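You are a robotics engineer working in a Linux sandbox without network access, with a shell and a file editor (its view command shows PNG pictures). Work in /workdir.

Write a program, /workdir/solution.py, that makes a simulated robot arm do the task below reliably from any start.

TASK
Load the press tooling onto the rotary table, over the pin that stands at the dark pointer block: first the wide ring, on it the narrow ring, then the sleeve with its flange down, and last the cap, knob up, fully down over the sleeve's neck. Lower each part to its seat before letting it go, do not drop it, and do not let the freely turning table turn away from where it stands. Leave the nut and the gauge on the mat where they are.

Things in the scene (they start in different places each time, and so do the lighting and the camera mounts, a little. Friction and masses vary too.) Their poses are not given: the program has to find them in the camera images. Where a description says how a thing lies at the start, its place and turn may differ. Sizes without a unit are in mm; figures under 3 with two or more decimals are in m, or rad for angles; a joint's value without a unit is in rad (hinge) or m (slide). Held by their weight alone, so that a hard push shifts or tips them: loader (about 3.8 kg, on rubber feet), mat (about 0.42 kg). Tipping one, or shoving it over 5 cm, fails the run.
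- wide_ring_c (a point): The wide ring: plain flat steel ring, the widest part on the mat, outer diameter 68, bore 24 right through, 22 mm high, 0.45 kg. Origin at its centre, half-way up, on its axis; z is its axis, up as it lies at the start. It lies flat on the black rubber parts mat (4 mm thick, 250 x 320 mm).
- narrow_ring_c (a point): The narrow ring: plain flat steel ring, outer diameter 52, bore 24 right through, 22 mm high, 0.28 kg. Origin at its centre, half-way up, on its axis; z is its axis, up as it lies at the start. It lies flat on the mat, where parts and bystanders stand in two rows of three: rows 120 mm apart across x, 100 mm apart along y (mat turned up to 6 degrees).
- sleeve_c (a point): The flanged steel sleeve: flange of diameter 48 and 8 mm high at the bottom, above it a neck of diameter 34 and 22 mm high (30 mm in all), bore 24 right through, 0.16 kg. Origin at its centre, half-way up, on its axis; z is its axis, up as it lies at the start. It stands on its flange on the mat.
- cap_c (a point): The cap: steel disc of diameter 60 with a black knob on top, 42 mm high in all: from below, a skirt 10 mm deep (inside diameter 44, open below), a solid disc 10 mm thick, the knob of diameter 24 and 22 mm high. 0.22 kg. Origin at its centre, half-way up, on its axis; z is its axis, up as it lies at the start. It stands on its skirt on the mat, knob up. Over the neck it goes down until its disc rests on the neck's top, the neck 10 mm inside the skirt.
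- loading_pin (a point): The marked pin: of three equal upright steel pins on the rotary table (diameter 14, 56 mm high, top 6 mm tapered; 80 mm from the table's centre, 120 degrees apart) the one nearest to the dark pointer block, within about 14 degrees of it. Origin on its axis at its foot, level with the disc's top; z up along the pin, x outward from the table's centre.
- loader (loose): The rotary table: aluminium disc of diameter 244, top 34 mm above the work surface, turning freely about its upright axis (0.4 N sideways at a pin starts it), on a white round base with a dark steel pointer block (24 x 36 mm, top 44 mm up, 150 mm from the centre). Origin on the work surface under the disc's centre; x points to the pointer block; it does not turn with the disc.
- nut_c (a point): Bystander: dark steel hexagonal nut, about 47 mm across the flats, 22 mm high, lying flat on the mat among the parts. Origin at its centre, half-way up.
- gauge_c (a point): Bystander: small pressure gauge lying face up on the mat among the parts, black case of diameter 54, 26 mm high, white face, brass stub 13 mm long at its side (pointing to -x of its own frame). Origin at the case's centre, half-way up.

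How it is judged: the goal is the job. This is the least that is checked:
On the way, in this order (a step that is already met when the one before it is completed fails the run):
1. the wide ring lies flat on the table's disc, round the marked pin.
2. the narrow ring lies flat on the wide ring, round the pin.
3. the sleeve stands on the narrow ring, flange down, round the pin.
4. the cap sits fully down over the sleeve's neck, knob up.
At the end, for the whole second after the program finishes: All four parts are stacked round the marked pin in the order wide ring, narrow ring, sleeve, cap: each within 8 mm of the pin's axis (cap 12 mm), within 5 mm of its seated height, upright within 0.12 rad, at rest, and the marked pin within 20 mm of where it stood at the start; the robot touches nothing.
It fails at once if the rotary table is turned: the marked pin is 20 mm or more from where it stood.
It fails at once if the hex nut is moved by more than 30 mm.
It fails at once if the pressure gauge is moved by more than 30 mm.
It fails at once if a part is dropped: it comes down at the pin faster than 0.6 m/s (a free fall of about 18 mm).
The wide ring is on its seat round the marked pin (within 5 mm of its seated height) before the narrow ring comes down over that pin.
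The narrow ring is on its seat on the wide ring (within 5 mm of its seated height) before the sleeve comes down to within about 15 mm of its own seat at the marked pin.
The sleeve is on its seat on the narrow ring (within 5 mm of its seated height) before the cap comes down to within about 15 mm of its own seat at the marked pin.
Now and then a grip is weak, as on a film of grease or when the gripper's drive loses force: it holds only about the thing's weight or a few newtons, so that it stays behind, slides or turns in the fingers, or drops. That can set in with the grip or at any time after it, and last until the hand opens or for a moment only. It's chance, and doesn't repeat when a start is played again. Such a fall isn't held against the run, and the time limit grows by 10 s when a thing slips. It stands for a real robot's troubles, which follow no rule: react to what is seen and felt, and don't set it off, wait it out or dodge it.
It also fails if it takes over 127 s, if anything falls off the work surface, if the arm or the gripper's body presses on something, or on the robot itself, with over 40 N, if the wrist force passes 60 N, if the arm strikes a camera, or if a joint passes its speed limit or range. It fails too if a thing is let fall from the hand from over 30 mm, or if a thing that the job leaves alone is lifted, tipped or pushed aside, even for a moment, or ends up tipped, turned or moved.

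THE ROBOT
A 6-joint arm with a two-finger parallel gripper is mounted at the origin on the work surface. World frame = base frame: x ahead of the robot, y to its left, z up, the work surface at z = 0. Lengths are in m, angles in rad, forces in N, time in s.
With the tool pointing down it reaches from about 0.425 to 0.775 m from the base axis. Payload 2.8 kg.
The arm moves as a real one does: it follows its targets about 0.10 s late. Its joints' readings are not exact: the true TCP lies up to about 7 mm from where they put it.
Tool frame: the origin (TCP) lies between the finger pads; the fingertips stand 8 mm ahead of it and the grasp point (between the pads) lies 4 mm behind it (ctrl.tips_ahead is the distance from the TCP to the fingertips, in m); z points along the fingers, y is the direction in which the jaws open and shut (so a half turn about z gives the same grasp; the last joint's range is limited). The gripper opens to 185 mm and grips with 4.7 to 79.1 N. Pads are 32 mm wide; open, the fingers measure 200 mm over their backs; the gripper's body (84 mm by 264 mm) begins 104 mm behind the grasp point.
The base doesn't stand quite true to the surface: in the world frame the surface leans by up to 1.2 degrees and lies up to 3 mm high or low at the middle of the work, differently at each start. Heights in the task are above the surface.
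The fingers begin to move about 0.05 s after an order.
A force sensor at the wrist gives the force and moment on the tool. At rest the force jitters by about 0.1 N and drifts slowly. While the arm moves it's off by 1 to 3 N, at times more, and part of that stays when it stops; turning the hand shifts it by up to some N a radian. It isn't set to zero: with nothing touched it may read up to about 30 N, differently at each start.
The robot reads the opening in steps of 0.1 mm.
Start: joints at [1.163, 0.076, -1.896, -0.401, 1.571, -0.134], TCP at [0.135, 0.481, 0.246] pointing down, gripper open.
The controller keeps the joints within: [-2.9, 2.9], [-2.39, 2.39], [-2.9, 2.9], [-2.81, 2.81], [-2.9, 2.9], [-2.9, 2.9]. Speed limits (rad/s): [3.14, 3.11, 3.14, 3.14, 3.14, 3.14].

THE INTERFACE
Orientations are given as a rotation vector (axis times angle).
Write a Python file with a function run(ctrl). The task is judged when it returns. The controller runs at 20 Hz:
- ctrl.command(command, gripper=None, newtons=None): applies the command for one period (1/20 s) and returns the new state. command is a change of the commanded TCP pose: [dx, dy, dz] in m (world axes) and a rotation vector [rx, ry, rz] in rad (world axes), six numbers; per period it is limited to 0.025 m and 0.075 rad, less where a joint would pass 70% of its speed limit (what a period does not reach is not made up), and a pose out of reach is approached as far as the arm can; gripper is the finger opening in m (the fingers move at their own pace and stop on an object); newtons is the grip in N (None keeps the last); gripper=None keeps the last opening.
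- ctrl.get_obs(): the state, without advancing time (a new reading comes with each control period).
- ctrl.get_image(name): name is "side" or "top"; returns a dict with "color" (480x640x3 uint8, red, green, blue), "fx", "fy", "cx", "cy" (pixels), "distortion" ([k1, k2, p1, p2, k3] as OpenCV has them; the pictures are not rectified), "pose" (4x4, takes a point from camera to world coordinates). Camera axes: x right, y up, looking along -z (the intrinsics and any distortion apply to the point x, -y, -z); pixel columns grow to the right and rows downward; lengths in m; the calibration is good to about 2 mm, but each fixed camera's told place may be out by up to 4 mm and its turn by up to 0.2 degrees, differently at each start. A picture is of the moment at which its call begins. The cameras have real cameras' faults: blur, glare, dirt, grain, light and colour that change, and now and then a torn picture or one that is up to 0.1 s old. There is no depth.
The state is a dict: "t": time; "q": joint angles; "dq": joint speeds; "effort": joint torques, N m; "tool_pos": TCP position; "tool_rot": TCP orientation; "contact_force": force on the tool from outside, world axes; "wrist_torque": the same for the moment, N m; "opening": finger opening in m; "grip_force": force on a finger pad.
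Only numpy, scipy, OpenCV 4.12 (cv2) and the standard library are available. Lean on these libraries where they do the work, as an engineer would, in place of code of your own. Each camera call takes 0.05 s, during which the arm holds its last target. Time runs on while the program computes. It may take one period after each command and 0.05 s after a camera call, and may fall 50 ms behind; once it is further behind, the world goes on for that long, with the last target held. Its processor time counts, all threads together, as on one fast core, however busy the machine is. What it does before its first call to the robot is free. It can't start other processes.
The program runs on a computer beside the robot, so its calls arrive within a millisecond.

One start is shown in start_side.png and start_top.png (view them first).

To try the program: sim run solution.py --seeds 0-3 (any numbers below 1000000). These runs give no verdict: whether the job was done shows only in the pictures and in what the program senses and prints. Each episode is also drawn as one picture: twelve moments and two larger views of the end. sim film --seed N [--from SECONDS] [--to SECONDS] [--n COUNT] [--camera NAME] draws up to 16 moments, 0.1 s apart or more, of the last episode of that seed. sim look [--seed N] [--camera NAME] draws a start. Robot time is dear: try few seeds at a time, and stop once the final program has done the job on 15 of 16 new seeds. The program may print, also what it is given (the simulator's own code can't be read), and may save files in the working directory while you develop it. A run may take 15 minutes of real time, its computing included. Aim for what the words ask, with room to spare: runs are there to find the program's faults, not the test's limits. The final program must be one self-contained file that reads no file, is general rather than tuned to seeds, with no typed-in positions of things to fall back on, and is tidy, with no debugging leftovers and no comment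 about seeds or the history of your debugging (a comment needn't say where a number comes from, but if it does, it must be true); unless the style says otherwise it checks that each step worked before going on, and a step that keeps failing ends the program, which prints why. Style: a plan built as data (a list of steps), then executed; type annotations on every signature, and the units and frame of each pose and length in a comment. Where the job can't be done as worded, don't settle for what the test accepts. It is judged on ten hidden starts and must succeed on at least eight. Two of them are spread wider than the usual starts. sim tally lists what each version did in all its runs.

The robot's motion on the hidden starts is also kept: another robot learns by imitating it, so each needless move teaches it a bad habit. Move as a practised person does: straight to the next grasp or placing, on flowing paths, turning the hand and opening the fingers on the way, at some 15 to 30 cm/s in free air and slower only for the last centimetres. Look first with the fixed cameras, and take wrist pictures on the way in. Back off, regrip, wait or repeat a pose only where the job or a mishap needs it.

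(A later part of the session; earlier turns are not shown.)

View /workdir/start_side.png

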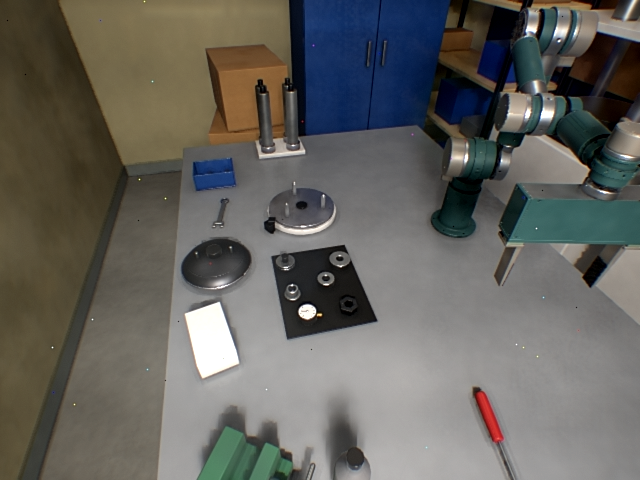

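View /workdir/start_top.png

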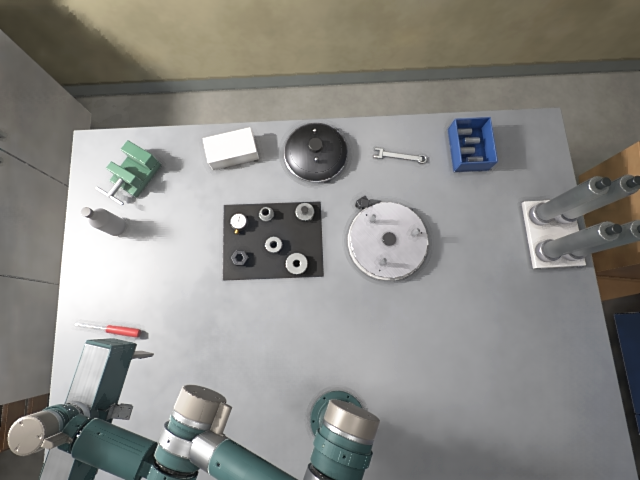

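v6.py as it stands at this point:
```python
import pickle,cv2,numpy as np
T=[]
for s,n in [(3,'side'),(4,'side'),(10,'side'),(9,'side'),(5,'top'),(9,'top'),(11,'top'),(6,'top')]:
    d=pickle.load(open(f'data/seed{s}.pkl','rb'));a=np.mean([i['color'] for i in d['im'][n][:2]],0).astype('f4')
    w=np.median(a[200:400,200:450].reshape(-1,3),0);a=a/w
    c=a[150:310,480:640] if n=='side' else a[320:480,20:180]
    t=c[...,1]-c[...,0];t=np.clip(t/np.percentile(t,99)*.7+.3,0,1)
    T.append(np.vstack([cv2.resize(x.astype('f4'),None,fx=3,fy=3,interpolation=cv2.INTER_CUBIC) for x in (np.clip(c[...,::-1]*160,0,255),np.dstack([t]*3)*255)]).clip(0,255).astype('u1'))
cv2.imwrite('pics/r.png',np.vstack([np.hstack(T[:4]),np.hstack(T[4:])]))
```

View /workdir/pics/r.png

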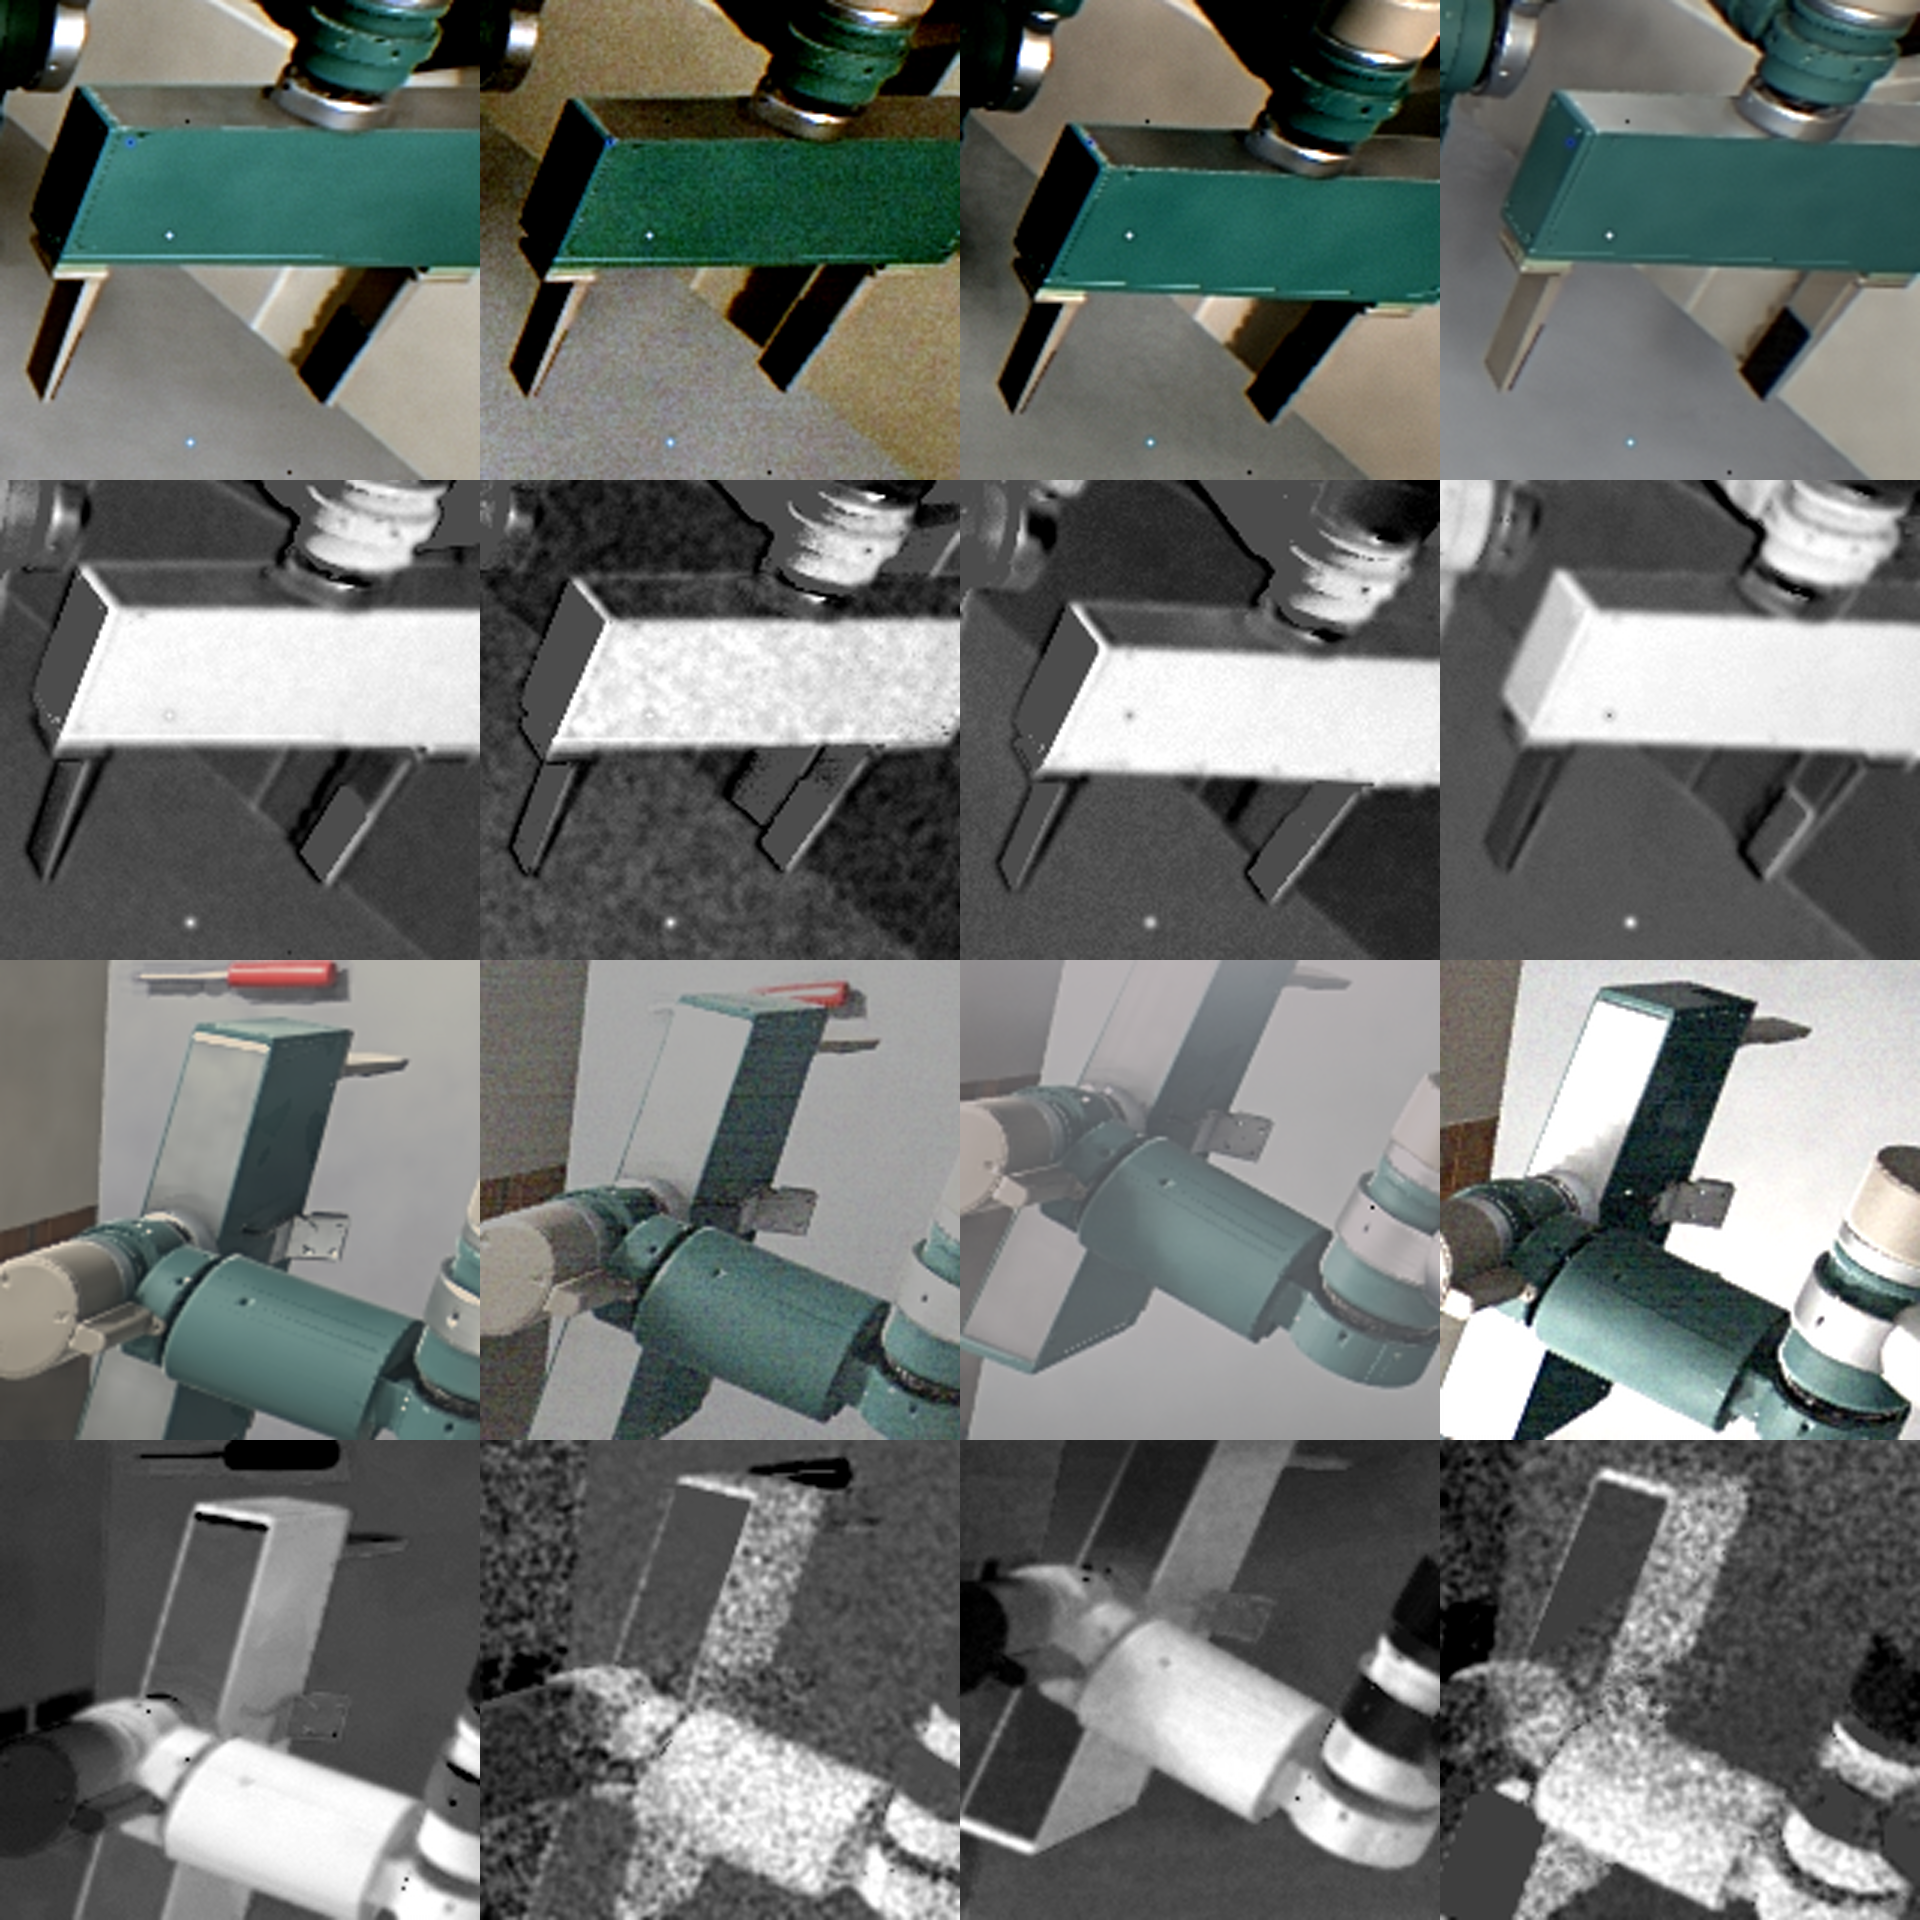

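```bash
cd /workdir; cat > p0_head.py <<'E'
"""Stack four press-tooling parts over the marked pin of a rotary table.

Lengths are in m, angles in rad, forces in N and times in s, unless a comment says px.
Frames:
  world    the robot's base frame, in which the controller reports and is commanded.
  surface  the world frame levelled onto the work surface as the cameras see it, so that
           z is the height above that surface. All seeing and planning is done in it.
  tool     origin at the TCP, z along the fingers, y along the jaws' travel.

The cameras and the arm are each out by more than the parts' clearance. So the hand is
located in the same pictures as the parts, and the difference from the arm's own reading
is taken out of every target. Seating is confirmed by touch.
"""
from __future__ import annotations

from dataclasses import dataclass, field, replace
from typing import Any, Callable, Sequence

import cv2
import numpy as np
from scipy.interpolate import BSpline
from scipy.optimize import least_squares, linear_sum_assignment
from scipy.spatial.transform import Rotation

Array = np.ndarray
UP = np.array([0.0, 0.0, 1.0])


class StepFailed(Exception):
    """A step cannot be completed; the message says why."""


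# ---------------------------------------------------------------- the things

@dataclass(frozen=True)
class Thing:
    """A round thing standing upright. Sizes in m, heights from its own underside."""
    name: str
    radius: float                                 # of its widest section
    height: float
    rims: tuple[tuple[float, float, int], ...]    # radius, height, +1 bright / -1 dark inside
    grip_width: float = 0.0                       # diameter of the section that is gripped
    tip_height: float = 0.0                       # where the fingertips go
    seat: float = 0.0                             # its underside above the disc, once loaded


WIDE = Thing("wide ring", 0.034, 0.022, ((0.034, 0.022, 1), (0.012, 0.022, -1)),
             grip_width=0.068, tip_height=0.006, seat=0.0)
NARROW = Thing("narrow ring", 0.026, 0.022, ((0.026, 0.022, 1), (0.012, 0.022, -1)),
               grip_width=0.052, tip_height=0.006, seat=0.022)
SLEEVE = Thing("sleeve", 0.024, 0.030, ((0.024, 0.008, 1), (0.017, 0.030, 1), (0.012, 0.030, -1)),
               grip_width=0.034, tip_height=0.013, seat=0.044)
CAP = Thing("cap", 0.030, 0.042, ((0.030, 0.020, 1), (0.012, 0.042, -1)),
            grip_width=0.024, tip_height=0.025, seat=0.064)
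NUT = Thing("nut", 0.028, 0.022, ((0.025, 0.022, 1), (0.012, 0.022, -1)))
GAUGE = Thing("gauge", 0.040, 0.026, ((0.025, 0.026, 1),))    # radius includes the stub
PARTS = (WIDE, NARROW, SLEEVE, CAP)

MAT_SIZE = np.array([0.250, 0.320])    # m, along the mat's own x and y
MAT_TOP = 0.004                        # m, surface z
DISC_TOP = 0.034                       # m, surface z
PIN_TOP = 0.090                        # m, surface z
POINTER_TOP = 0.044                    # m, surface z
PIN_RADIUS = 0.007                     # m
DISC_RADIUS = 0.122                    # m
HUB_RADIUS = 0.0225                    # m, the dark boss in the middle of the disc
HUB_TOP = 0.036                        # m, surface z
PIN_CIRCLE = 0.080                     # m from the table's centre
DOT_CIRCLE = 0.108                     # m from the table's centre: a dark dot marks each pin
POINTER_CIRCLE = 0.150                 # m from the table's centre

E
cat > p1_img.py <<'E'

# ---------------------------------------------------------------- pictures and edges

def heading(angle: float | Array) -> Array:
    """Horizontal unit vectors (..., 3) at `angle` (rad) from x."""
    return np.stack([np.cos(angle), np.sin(angle), np.zeros_like(angle)], axis=-1)


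def transform(pose: Array, points: Array) -> Array:
    """Apply a 4x4 pose to points (..., 3), in m."""
    return points @ pose[:3, :3].T + pose[:3, 3]


def make_pose(turn: Array, shift: Array, pivot: Array) -> Array:
    """4x4 pose: rotation vector `turn` (rad) about the point `pivot` (m), then `shift` (m)."""
    pose = np.eye(4)
    pose[:3, :3] = cv2.Rodrigues(np.asarray(turn, float))[0]
    pose[:3, 3] = pivot + shift - pose[:3, :3] @ pivot
    return pose


def sample(image: Array, pixels: Array) -> Array:
    """Interpolated image values at pixels (rows, columns, 2)."""
    return cv2.remap(image, pixels.astype(np.float32), None, cv2.INTER_LINEAR,
                     borderMode=cv2.BORDER_REPLICATE)


def edge_field(image: Array) -> Array:
    """Image gradient (h, w, 2), scaled to 0..1 against the local contrast and the grain."""
    image = cv2.GaussianBlur(image, (0, 0), 0.7)
    gx, gy = cv2.Sobel(image, -1, 1, 0), cv2.Sobel(image, -1, 0, 1)
    power = gx * gx + gy * gy
    floor = 8 * float(np.median(power[::5, ::5])) + 1e-4
    scale = np.sqrt(power + 2 * cv2.blur(power, (13, 13)) + floor)
    return cv2.merge([gx / scale, gy / scale])


@dataclass(frozen=True)
class View:
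    """An undistorted picture from one fixed camera."""
    grey: Array      # brightness, 1 for the picture's median
    teal: Array      # green minus red on the same scale: high on the gripper's paint
    matrix: Array    # 3x3 intrinsics, px
    pose: Array      # 4x4, camera (OpenCV axes) to surface frame, m

    @property
    def eye(self) -> Array:
        """The camera's place (m, surface frame)."""
        return self.pose[:3, 3]

    def project(self, points: Array) -> Array:
        """Pixels (..., 2) of points (..., 3) (m, surface frame)."""
        rays = (points - self.eye) @ (self.pose[:3, :3] @ self.matrix.T)
        return rays[..., :2] / rays[..., 2:]


def make_view(frames: Sequence[dict[str, Any]], correction: Array) -> View:
    """Average one camera's frames; `correction` (4x4, m) takes its told pose to the surface frame."""
    info = frames[0]
    matrix = np.array([[info["fx"], 0, info["cx"]], [0, info["fy"], info["cy"]], [0, 0, 1]])
    colour = np.zeros(info["color"].shape, np.float32)
    for frame in frames:
        cv2.accumulate(frame["color"], colour)
    if np.any(info["distortion"]):
        colour = cv2.undistort(colour, matrix, np.asarray(info["distortion"]))
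    white = np.median(colour[120:400:8, 160:480:8], axis=(0, 1)) + 1
    grey, teal = cv2.split(cv2.transform(colour, np.array([[0.3, 0.6, 0.1], [-1, 1, 0]]) / white))
    return View(grey, teal, matrix, correction @ info["pose"] @ np.diag([1, -1, -1, 1]))


# An outline is an array with one row per edge point: place (3, m), tangent (3), shade, teal.
# Seen from the camera the inside lies left of the tangent. Shade is +1 for a brighter inside,
# -1 for a darker one and 0 for either; teal is +1 or -1 if that side is painted, else 0.

def circle(centre: Array, radius: float, shade: int) -> Array:
    """Outline of a horizontal circle (m, surface frame)."""
    angles = np.linspace(0, 2 * np.pi, max(24, int(radius * 1600)), endpoint=False)
    return np.column_stack([centre + radius * heading(angles), heading(angles + np.pi / 2),
                            np.tile([shade, 0], (len(angles), 1))])


def line(start: Array, end: Array, shade: int, teal: int = 0) -> Array:
    """Outline of a straight edge, without its very ends (m, in the frame of `start` and `end`)."""
    length = float(np.linalg.norm(end - start))
    tangent = (end - start) / length
    steps = np.linspace(0.005, length - 0.005, max(3, int(length / 0.005)))[:, None]
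    return np.column_stack([start + steps * tangent, np.tile([*tangent, shade, teal], (len(steps), 1))])


def moved(outline: Array, pose: Array) -> Array:
    """The outline after the 4x4 `pose` (m)."""
    return np.column_stack([transform(pose, outline[:, :3]), outline[:, 3:6] @ pose[:3, :3].T,
                            outline[:, 6:]])


@dataclass(frozen=True)
class Match:
    """Where the points of an outline were found in a view."""
    view: View
    points: Array      # (n, 3) as expected, m, surface frame
    pixels: Array      # (n, 2) as found, px
    normals: Array     # (n, 2) across the edge in the picture
    strength: Array    # (n,) 0..1

    def error(self, pose: Array) -> Array:
        """Distances (px) across the edges with the points moved by `pose` (4x4, m)."""
        miss = self.view.project(transform(pose, self.points)) - self.pixels
        return np.sum(miss * self.normals, axis=1)


def match(view: View, outline: Array, reach: float) -> Match:
    """Slide the outline up to `reach` (px) to its best place, then snap each point to its edge."""
    step, snap = 0.25, 5    # px between samples; samples a single point may move on its own
    pixels = view.project(outline[:, :3])
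    along = view.project(outline[:, :3] + 0.001 * outline[:, 3:6]) - pixels
    normals = along[:, ::-1] * [1, -1] / np.linalg.norm(along, axis=1, keepdims=True)
    middle = int(1.5 * reach / step) + snap + 2
    probes = pixels[:, None] + step * np.arange(-middle, middle + 1)[:, None] * normals[:, None]
    size = np.array(view.grey.shape[::-1])
    low = np.clip(probes.min(axis=(0, 1)).astype(int) - 12, 0, size - 24)
    high = np.clip(probes.max(axis=(0, 1)).astype(int) + 12, low + 24, size)

    def rise(image: Array) -> Array:
        """How the image rises towards the inside at each probe."""
        edges = edge_field(image[low[1]:high[1], low[0]:high[0]])
        return np.einsum("nkc,nc->nk", sample(edges, probes - low), normals)

    shade, teal, bright = outline[:, 6:7], outline[:, 7:8], rise(view.grey)
    response = np.where(shade == 0, 0.7 * np.abs(bright), shade * bright)
    if teal.any():
        response = (response + teal * rise(view.teal)) / (1 + 0.5 * np.abs(teal))
    response = np.maximum(response, 0)

    rows = np.arange(len(pixels))
    axis = np.arange(-reach, reach + 0.01, 0.5)
    shifts = np.stack(np.meshgrid(axis, axis), axis=-1).reshape(-1, 2)
    index = np.rint(shifts @ normals.T / step).astype(int) + middle
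    window = index[response[rows, index].sum(axis=1).argmax(), :, None] + np.arange(-snap, snap + 1)
    near = response[rows[:, None], window]
    strength = near.max(axis=1)
    weights = np.maximum(near - 0.7 * strength[:, None], 0) + 1e-9
    offset = step * ((weights * window).sum(axis=1) / weights.sum(axis=1) - middle)
    return Match(view, outline[:, :3], pixels + offset[:, None] * normals, normals, strength)


def solve(matches: Sequence[Match], poses: Callable[[Array], Sequence[Array]], spread: Array) -> Array:
    """Robustly fit parameters whose prior is 0 +- `spread`; `poses` gives each match's 4x4 move."""
    def errors(scaled: Array) -> Array:
        return np.concatenate([found.error(pose) for found, pose in zip(matches, poses(scaled * spread))])

    start = errors(np.zeros(len(spread)))
    slope = np.column_stack([(errors(0.1 * unit) - start) / 0.1 for unit in np.eye(len(spread))])
    weight = np.concatenate([found.strength for found in matches]) / 0.5    # 1/px
    system = np.vstack([slope * weight[:, None], 2 * np.eye(len(spread))])
    wanted = np.concatenate([-start * weight, np.zeros(len(spread))])
    scaled = np.linalg.lstsq(system, wanted)[0]
    for _ in range(8):
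        trust = 1 / np.hypot(1, (system @ scaled - wanted) / 0.7)
        trust[len(start):] = 1
        scaled = np.linalg.lstsq(system * trust[:, None], wanted * trust)[0]
    return scaled * spread


def ground_grid(low: Array, high: Array, pitch: float) -> Array:
    """Grid (rows, columns, 3) over the rectangle low..high at z = 0 (m, surface frame)."""
    x, y = np.meshgrid(np.arange(low[0], high[0], pitch), np.arange(low[1], high[1], pitch))
    return np.stack([x, y, np.zeros_like(x)], axis=-1)


def vote(view: View, outline: Array, grid: Array) -> Array:
    """Edge support (-1..1) for an outline of level edges, shifted to each point of a ground grid."""
    pitch = grid[0, 1, 0] - grid[0, 0, 0]
    total = np.zeros(grid.shape[:2], np.float32)
    for height in np.unique(outline[:, 2]):
        edges = outline[outline[:, 2] == height]
        gx, gy = cv2.split(edge_field(sample(view.grey, view.project(grid + height * UP))))
        nx, ny, shade = -edges[:, 4], edges[:, 3], edges[:, 6]
        either = shade == 0
        cells = np.rint(edges[:, :2] / pitch).astype(int)
        half = np.abs(cells).max()
        for image, weights in ((gx, nx * shade), (gy, ny * shade),
                               (gx * gx - gy * gy, (nx * nx - ny * ny) * either),
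                               (2 * gx * gy, 2 * nx * ny * either)):
            if weights.any():
                kernel = np.zeros((2 * half + 1, 2 * half + 1), np.float32)
                np.add.at(kernel, (cells[:, 1] + half, cells[:, 0] + half), weights)
                total += cv2.filter2D(image, -1, kernel, borderType=cv2.BORDER_CONSTANT)
    return total / len(outline)


def peak(votes: Array, grid: Array) -> tuple[float, Array]:
    """The highest vote and its grid point (m, surface frame)."""
    index = np.unravel_index(votes.argmax(), votes.shape)
    return float(votes[index]), grid[index]

E
cat > p2_scene.py <<'E'

# ---------------------------------------------------------------- finding the scene

SEARCH_LOW, SEARCH_HIGH = np.array([0.15, -0.70]), np.array([0.95, 0.70])    # m, surface x and y


@dataclass
class Scene:
    """What the cameras found. Places are in m, in the surface frame."""
    corrections: list[Array]      # 4x4 for the top and side camera: told pose to surface frame
    mat: Array                    # 4x4, the mat's own frame to the surface frame
    table: Array                  # the rotary table's centre, z = 0
    pointer_angle: float          # rad from x, about the table's centre
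    pin_angle: float              # rad from x, about the table's centre: the marked pin
    places: dict[Thing, Array]    # the middle of each thing's underside

    def pins(self) -> Array:
        """The feet of the three pins (3, 3), the marked one first (m, surface frame)."""
        angles = self.pin_angle + np.arange(3) * 2 * np.pi / 3
        return self.table + PIN_CIRCLE * heading(angles) + DISC_TOP * UP

    def seat(self, part: Thing) -> Array:
        """Where the part's underside belongs (m, surface frame)."""
        return self.pins()[0] + part.seat * UP

    def on_mat(self, points: Array, margin: float) -> Array:
        """Whether points (..., 3) (m, surface frame) lie `margin` (m) inside the mat's edge."""
        local = transform(np.linalg.inv(self.mat), points)[..., :2]
        return np.all(np.abs(local) < MAT_SIZE / 2 - margin, axis=-1)


def mat_outline(pose: Array) -> Array:
    """The mat's edge; `pose` (4x4, m) takes the mat's own frame to the surface frame."""
    corners = np.array([[1, 1, 1], [-1, 1, 1], [-1, -1, 1], [1, -1, 1]]) * [*MAT_SIZE / 2, MAT_TOP * 0.75]
    return moved(np.vstack([line(corners[i - 1], corners[i], -1) for i in range(4)]), pose)


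def table_outline(centre: Array, view: View) -> Array:
    """The hub and the far, clear-cut half of the rim of a table at `centre` (m, surface frame)."""
    rim = circle(centre + DISC_TOP * UP, DISC_RADIUS, 0)[::2]
    far = (rim[:, :2] - centre[:2]) @ (centre - view.eye)[:2] > 0
    return np.vstack([circle(centre + HUB_TOP * UP, HUB_RADIUS, -1), rim[far]])


def thing_outline(thing: Thing, place: Array, view: View) -> Array:
    """The rims that a view shows of a thing standing at `place` (m, surface frame)."""
    outline = np.vstack([circle(place + height * UP, radius, shade) for radius, height, shade in thing.rims])
    top_radius = max(radius for radius, height, _ in thing.rims if height == thing.height)
    sight = view.eye - outline[:, :3]
    rises = (place[2] + thing.height - outline[:, 2:3]) * np.linspace(0.2, 1, 5)
    crossings = outline[:, None, :2] + rises[..., None] * (sight[:, :2] / sight[:, 2:])[:, None]
    hidden = (np.linalg.norm(crossings - place[:2], axis=2) < top_radius).any(axis=1)
    return outline[~hidden | (rises[:, 0] < 1e-6)]


def find_mat(top: View) -> Array:
    """Rough pose (4x4, m) of the mat in the surface frame."""
    grid = ground_grid(SEARCH_LOW, SEARCH_HIGH, 0.008)
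    level = sample(cv2.blur(top.grey, (3, 3)), top.project(grid))
    dark = (level < 0.8 * cv2.blur(level, (61, 61))).astype(np.float32)
    _, rough = peak(cv2.blur(dark, (29, 29), borderType=cv2.BORDER_CONSTANT), grid)
    grid = ground_grid(rough - 0.3, rough + 0.3, 0.006)
    tries = [(*peak(vote(top, mat_outline(make_pose(yaw * UP, 0 * UP, 0 * UP)), grid), grid), yaw)
             for yaw in np.radians(np.arange(-90, 90, 4))]
    support, centre, yaw = max(tries, key=lambda found: found[0])
    if support < 0.3:
        raise StepFailed("the mat is not to be seen")
    return make_pose(yaw * UP, centre, 0 * UP)


def find_table(top: View) -> Array:
    """Rough centre of the rotary table (m, surface frame)."""
    grid = ground_grid(SEARCH_LOW, SEARCH_HIGH, 0.004)
    hub = vote(top, circle(HUB_TOP * UP, HUB_RADIUS, -1), grid)
    rim = vote(top, circle(DISC_TOP * UP, DISC_RADIUS, 0), grid)
    support, centre = peak(hub + cv2.dilate(rim, None), grid)
    if support < 0.6:
        raise StepFailed("the rotary table is not to be seen")
    return centre


def level_cameras(views: list[View], mat: Array, table: Array) -> tuple[list[Array], Array, Array]:
    """Fit the surface's lean and height, and the side camera's aim, to the mat and the table.

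    Returns the two cameras' corrections and the mat's pose (4x4) and the table's centre
    (m, surface frame).
    """
    corrections = [np.eye(4), np.eye(4)]
    spread = np.array([0.015, 0.015, 0.006, 0.004, 0.004, 0.004, 0.01, 0.01, 0.05, 0.01, 0.01])

    def moves(p: Array) -> tuple[list[Array], list[Array]]:
        """Moves of (top camera, side camera) and (mat, table) for the parameters `p`."""
        lean = make_pose([p[0], p[1], 0], p[2] * UP, (mat[:3, 3] + table) / 2)
        return ([lean, lean @ make_pose(p[3:6], 0 * UP, views[1].eye)],
                [make_pose(p[8] * UP, [p[6], p[7], 0], mat[:3, 3]), make_pose(0 * UP, [p[9], p[10], 0], table)])

    def poses(p: Array) -> list[Array]:
        cameras, things = moves(p)
        return [np.linalg.inv(camera) @ thing for camera in cameras for thing in things]

    for reach in (7, 2, 1):
        matches = [match(view, outline, reach) for view in views
                   for outline in (mat_outline(mat), table_outline(table, view))]
        cameras, things = moves(solve(matches, poses, spread))
        corrections = [move @ old for move, old in zip(cameras, corrections)]
        views = [replace(view, pose=move @ view.pose) for move, view in zip(cameras, views)]
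        mat, table = things[0] @ mat, transform(things[1], table)
    return corrections, mat, table


def pin_evidence(views: Sequence[View], table: Array, angles: Array) -> Array:
    """How much the views show a pin and its dot at each of `angles` (rad) round `table` (m, surface frame)."""
    total = np.zeros(len(angles))
    radial = heading(angles)[:, None]
    for view in views:
        spots = cv2.GaussianBlur(view.grey, (0, 0), 1.8) - cv2.GaussianBlur(view.grey, (0, 0), 0.7)
        dots = sample(spots, view.project(table + DOT_CIRCLE * radial + DISC_TOP * UP))[:, 0]
        axis = table + PIN_CIRCLE * radial + np.linspace(DISC_TOP, PIN_TOP - 0.008, 10)[:, None] * UP
        across = np.cross(axis - view.eye, UP)
        across *= PIN_RADIUS / np.linalg.norm(across, axis=2, keepdims=True)
        flanks = [np.abs(sample(view.grey, view.project(axis + 1.4 * side * across))
                         - sample(view.grey, view.project(axis + 0.6 * side * across))).mean(axis=1)
                  for side in (-1, 1)]
        for evidence in (dots, np.sqrt(flanks[0] * flanks[1])):
            total += (evidence - evidence.mean()) / (evidence.std() + 1e-4)
    return total


def find_marked_pin(views: Sequence[View], table: Array) -> tuple[float, float]:
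    """Angles (rad from x) of the pointer and the marked pin round `table` (m, surface frame)."""
    angles = np.radians(np.arange(0, 360, 0.25))
    first = angles[pin_evidence(views, table, angles).reshape(3, -1).sum(axis=0).argmax()]
    pins = first + np.arange(3) * 2 * np.pi / 3
    bearings = (pins[:, None] + np.radians(np.arange(-20, 21, 2))).ravel()

    def brightness(view: View, aside: float) -> Array:
        """Mean brightness at the pointer's height, `aside` (rad) from each bearing."""
        patch = heading(bearings[:, None] + aside + np.tile([-0.05, 0, 0.05], 3))
        radii = POINTER_CIRCLE + np.repeat([-0.008, 0, 0.008], 3)[:, None]
        return sample(view.grey, view.project(table + radii * patch + (POINTER_TOP - 0.008) * UP)).mean(axis=1)

    darkness = np.zeros(len(bearings))
    for view in views:
        beside = (brightness(view, -0.3) + brightness(view, 0.3)) / 2
        darkness += (beside - brightness(view, 0)) / np.median(beside)
    print('ptr', darkness.reshape(3,-1).max(1).round(2)) #DBG
    return float(bearings[darkness.argmax()]), float(pins[darkness.argmax() * 3 // len(bearings)])


def refine_place(views: Sequence[View], thing: Thing, place: Array) -> Array:
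    """Fit a standing thing's `place` (m, surface frame) to its rims, keeping its height."""
    for reach in (1.5, 0.5):
        matches = [match(view, thing_outline(thing, place, view), reach) for view in views]
        shift = solve(matches, lambda p: [make_pose(0 * UP, [*p, 0], place)] * len(views), np.full(2, 0.01))
        place = place + [*shift, 0]
    return place


def thing_votes(views: Sequence[View], thing: Thing, grid: Array, floor: float) -> Array:
    """Support for the thing standing at height `floor` over each grid point (m, surface frame)."""
    middle = grid.mean(axis=(0, 1))
    shift = make_pose(0 * UP, -middle, middle)
    return np.mean([vote(view, moved(thing_outline(thing, middle + floor * UP, view), shift), grid)
                    for view in views], axis=0)


def find_things(views: Sequence[View], scene: Scene) -> dict[Thing, Array]:
    """Tell the six things on the mat apart and place each (m, surface frame)."""
    things = (*PARTS, NUT, GAUGE)
    grid = ground_grid(scene.mat[:3, 3] - 0.22, scene.mat[:3, 3] + 0.22, 0.002)
    votes = [thing_votes(views, thing, grid, MAT_TOP) for thing in things]
    left = np.max(votes, axis=0) * scene.on_mat(grid, 0.015)
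    spots = []
    for _ in things:
        distance = np.linalg.norm(grid - peak(left, grid)[1], axis=2)
        spots.append([peak(np.where(distance < 0.012, each, -1), grid) for each in votes])
        left[distance < 0.052] = -1
    support = np.array([[found[0] for found in spot] for spot in spots])
    print(support.round(2)) #DBG
    rows, columns = linear_sum_assignment(support, maximize=True)
    places = {}
    for row, column in zip(rows, columns):
        thing = things[column]
        if thing in PARTS and support[row, column] < 0.2:
            raise StepFailed(f"the {thing.name} is not to be seen on the mat")
        places[thing] = refine_place(views, thing, spots[row][column][1] + MAT_TOP * UP)
    return places


def find_scene(views: list[View]) -> Scene:
    """Find everything in a top and a side view whose poses are as the cameras told them."""
    corrections, mat, table = level_cameras(views, find_mat(views[0]), find_table(views[0]))
    views = [replace(view, pose=move @ view.pose) for move, view in zip(corrections, views)]
    scene = Scene(corrections, mat, table, *find_marked_pin(views, table), places={})
    scene.places = find_things(views, scene)
    return scene

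E
cat > t_scene.py <<'E'
import sys,pickle,time,glob,cv2,numpy as np
cv2.setNumThreads(1)
open('lib.py','w').write(''.join(open(f).read() for f in sorted(glob.glob('p[0-9]_*.py'))))
from lib import *
np.set_printoptions(suppress=True,linewidth=150)
T=[]
for s in range(int(sys.argv[1]),int(sys.argv[2])):
    d=pickle.load(open(f'data/seed{s}.pkl','rb'));t=time.time()
    V=[make_view(d['im'][n][:4],np.eye(4)) for n in('top','side')]
    try: sc=find_scene(V)
    except StepFailed as e: print(s,'FAILED',e);continue
    print('seed',s,'t %.2f'%(time.time()-t),'lean',np.degrees(Rotation.from_matrix(sc.corrections[0][:3,:3]).as_rotvec()).round(2),'side',np.degrees(Rotation.from_matrix((np.linalg.inv(sc.corrections[0])@sc.corrections[1])[:3,:3]).as_rotvec()).round(2),'h',transform(sc.corrections[0],np.array([.58,0,0]))[2].round(4),'pin-ptr',np.degrees(sc.pin_angle-sc.pointer_angle).round(1))
    V=[replace(v,pose=c@v.pose) for v,c in zip(V,sc.corrections)]
    print('  top-side',[((refine_place(V[:1],p,sc.places[p])-refine_place(V[1:],p,sc.places[p]))[:2]*1e3).round(1).tolist() for p in PARTS])
    row=[]
    for v in V:
        c=(sc.table+sc.mat[:3,3])/2;g=ground_grid(c-[.22,.44,0],c+[.22,.44,0],.001)
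        im=sample(v.grey,v.project(g+.03*UP));im=cv2.cvtColor((np.clip(im/np.percentile(im,99.7),0,1)**.7*255).astype('u1'),cv2.COLOR_GRAY2BGR)
        def px(P):
            Q=v.eye+(P-v.eye)*(.03-v.eye[2])/(P[2]-v.eye[2]);return tuple(np.rint((Q-g[0,0])[:2]/.001).astype(int))
        for o in [mat_outline(sc.mat),table_outline(sc.table,v)]+[thing_outline(k,p,v) for k,p in sc.places.items()]:
            for P in o[::2,:3]: cv2.circle(im,px(P),1,(0,0,255),-1)
        for i,P in enumerate(sc.pins()): cv2.line(im,px(P),px(P+.056*UP),(0,255,0) if i==0 else (255,0,0),1)
        cv2.circle(im,px(sc.table+.15*heading(sc.pointer_angle)+.04*UP),4,(0,255,0),-1)
        im=np.ascontiguousarray(im.transpose(1,0,2)[::-1,::-1])[:440,:880]
        for k,p in sc.places.items():
            a=px(p);cv2.putText(im,k.name.split()[0],(880-a[1]-20,440-a[0]+48),0,.5,(0,255,255))
        cv2.putText(im,str(s),(5,20),0,.7,(0,0,255),2);row.append(im)
    T.append(np.hstack(row))
for i in range(0,len(T),4): cv2.imwrite(f'pics/sc{i//4}.png',np.vstack(T[i:i+4]))
E
sed -i 's/if height == thing.height)/if height == thing.height)/' p2_scene.py; python3 t_scene.py 0 12
```

```text
ptr [2.06 0.1  0.03]
[[0.82 0.31 0.16 0.39 0.29 0.26]
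 [0.15 0.42 0.27 0.24 0.46 0.78]
 [0.22 0.77 0.27 0.31 0.75 0.7 ]
 [0.16 0.26 0.67 0.16 0.3  0.37]
 [0.07 0.58 0.18 0.2  0.66 0.53]
 [0.4  0.47 0.17 0.61 0.37 0.29]]
seed 0 t 1.45 lean [-0.7   0.57  0.  ] side [-0.06 -0.42 -0.08] h -0.001 pin-ptr 12.0
  top-side [[0.2, 0.9], [0.0, 0.2], [0.0, 0.5], [-0.2, -0.0]]
ptr [0.07 0.16 0.88]
[[0.15 0.45 0.3  0.21 0.48 0.8 ]
 [0.23 0.76 0.24 0.34 0.74 0.67]
 [0.74 0.32 0.14 0.41 0.27 0.28]
 [0.2  0.59 0.2  0.17 0.61 0.62]
 [0.35 0.36 0.13 0.62 0.28 0.16]
 [0.09 0.23 0.57 0.09 0.25 0.44]]
seed 1 t 1.32 lean [-0.01 -0.92  0.  ] side [ 0.18  0.2  -0.08] h 0.0017 pin-ptr -14.0
  top-side [[-0.9, -2.2], [-0.9, -0.5], [-1.1, -4.1], [-0.8, -3.0]]
ptr [0.11 1.07 0.02]
[[0.16 0.42 0.29 0.19 0.45 0.8 ]
 [0.79 0.3  0.16 0.35 0.27 0.25]
 [0.23 0.75 0.22 0.29 0.71 0.67]
 [0.12 0.27 0.64 0.15 0.29 0.42]
 [0.37 0.38 0.17 0.64 0.34 0.24]
 [0.06 0.46 0.12 0.12 0.48 0.38]]
seed 2 t 1.34 lean [-0.54  0.44  0.  ] side [-0.24 -0.02 -0.13] h 0.0007 pin-ptr 10.0
  top-side [[0.1, 0.1], [0.2, -0.5], [0.4, -0.4], [-0.3, -0.8]]
ptr [0.13 0.98 0.14]
[[0.19 0.45 0.28 0.26 0.48 0.78]
 [0.21 0.7  0.23 0.36 0.69 0.57]
 [0.36 0.4  0.15 0.59 0.36 0.27]
 [0.47 0.32 0.09 0.44 0.26 0.15]
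 [0.06 0.16 0.46 0.13 0.15 0.41]
 [0.07 0.32 0.19 0.14 0.34 0.34]]
seed 3 t 1.35 lean [0.23 0.85 0.  ] side [-0.12 -0.12 -0.04] h -0.0005 pin-ptr -8.0
  top-side [[-1.0, -7.7], [-0.3, -3.0], [-2.0, -6.2], [-0.4, 0.1]]
ptr [0.29 0.45 1.26]
[[0.13 0.43 0.32 0.16 0.46 0.8 ]
 [0.79 0.31 0.11 0.39 0.26 0.25]
 [0.21 0.73 0.23 0.29 0.71 0.65]
 [0.36 0.43 0.17 0.59 0.33 0.24]
 [0.09 0.26 0.51 0.1  0.29 0.37]
 [0.05 0.29 0.18 0.18 0.31 0.23]]
seed 4 t 1.31 lean [ 0.48 -1.15  0.  ] side [-0.2   0.03 -0.29] h -0.0013 pin-ptr 0.0
  top-side [[0.4, -0.8], [0.0, -1.1], [-1.4, -3.0], [-0.6, -1.4]]
ptr [ 0.06  0.84 -0.  ]
[[0.2  0.43 0.25 0.23 0.43 0.75]
 [0.24 0.74 0.19 0.33 0.72 0.67]
 [0.36 0.42 0.14 0.62 0.33 0.24]
 [0.07 0.26 0.59 0.09 0.3  0.39]
 [0.54 0.34 0.12 0.48 0.29 0.25]
 [0.12 0.37 0.09 0.1  0.41 0.3 ]]
seed 5 t 1.31 lean [-1.08  0.2   0.  ] side [-0.11 -0.04 -0.19] h 0.0008 pin-ptr 18.0
  top-side [[-1.4, -2.3], [-0.4, -0.4], [-0.9, -2.2], [-0.9, 0.1]]
ptr [0.19 0.02 1.34]
[[0.15 0.45 0.23 0.22 0.46 0.81]
 [0.81 0.29 0.15 0.35 0.28 0.27]
 [0.2  0.73 0.25 0.36 0.71 0.6 ]
 [0.13 0.31 0.66 0.21 0.38 0.35]
 [0.45 0.39 0.2  0.62 0.35 0.29]
 [0.14 0.55 0.18 0.24 0.57 0.43]]
seed 6 t 1.30 lean [ 0.31 -1.15  0.  ] side [-0.17  0.22  0.1 ] h -0.0033 pin-ptr -10.0
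  top-side [[-0.8, 0.4], [-0.3, -1.1], [-0.0, -0.8], [-0.3, -0.0]]
ptr [1.27 0.09 0.01]
[[ 0.78  0.29  0.14  0.35  0.24  0.25]
 [ 0.18  0.43  0.29  0.22  0.45  0.77]
 [ 0.25  0.73  0.24  0.33  0.7   0.65]
 [ 0.42  0.44  0.16  0.58  0.39  0.27]
 [-0.01  0.06  0.52  0.15  0.09  0.28]
 [ 0.04  0.38  0.08  0.2   0.42  0.29]]
seed 7 t 1.28 lean [-0.75  0.54  0.  ] side [-0.05  0.06 -0.13] h -0.0006 pin-ptr 0.0
  top-side [[0.2, 0.1], [0.3, -0.4], [-0.3, -1.6], [0.3, -0.5]]
ptr [-0.    0.05  0.99]
[[0.81 0.3  0.15 0.35 0.28 0.27]
 [0.15 0.44 0.27 0.24 0.47 0.79]
 [0.21 0.77 0.27 0.3  0.74 0.71]
 [0.11 0.31 0.64 0.16 0.35 0.4 ]
 [0.44 0.44 0.2  0.63 0.37 0.28]
 [0.09 0.5  0.13 0.16 0.56 0.46]]
seed 8 t 1.26 lean [ 0.25 -0.38 -0.  ] side [ 0.05 -0.12  0.  ] h -0.0007 pin-ptr 2.0
  top-side [[-0.0, -0.1], [-0.1, 0.1], [-0.3, -0.2], [-0.3, -1.0]]
ptr [0.09 0.89 0.09]
[[0.16 0.46 0.22 0.22 0.47 0.79]
 [0.23 0.75 0.23 0.36 0.71 0.66]
 [0.66 0.31 0.16 0.4  0.26 0.24]
 [0.13 0.34 0.62 0.15 0.36 0.48]
 [0.4  0.39 0.15 0.59 0.35 0.25]
 [0.11 0.37 0.14 0.09 0.41 0.37]]
seed 9 t 1.25 lean [ 0.46 -0.71 -0.  ] side [-0.32 -0.19 -0.1 ] h 0.0013 pin-ptr 0.0
  top-side [[-0.4, -1.7], [0.2, -0.5], [0.2, -0.8], [-0.6, -0.2]]
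ptr [0.48 2.44 0.19]
[[0.8  0.32 0.14 0.39 0.27 0.25]
 [0.15 0.43 0.28 0.19 0.46 0.78]
 [0.23 0.74 0.25 0.31 0.72 0.65]
 [0.12 0.59 0.18 0.2  0.62 0.54]
 [0.38 0.42 0.17 0.6  0.35 0.28]
 [0.12 0.3  0.58 0.14 0.35 0.37]]
seed 10 t 1.25 lean [ 0.08 -1.14 -0.  ] side [-0.4  -0.28 -0.23] h -0.0021 pin-ptr 16.0
  top-side [[0.7, -0.6], [0.3, -1.9], [-0.6, -1.9], [0.3, 0.3]]
11 FAILED the mat is not to be seen
```

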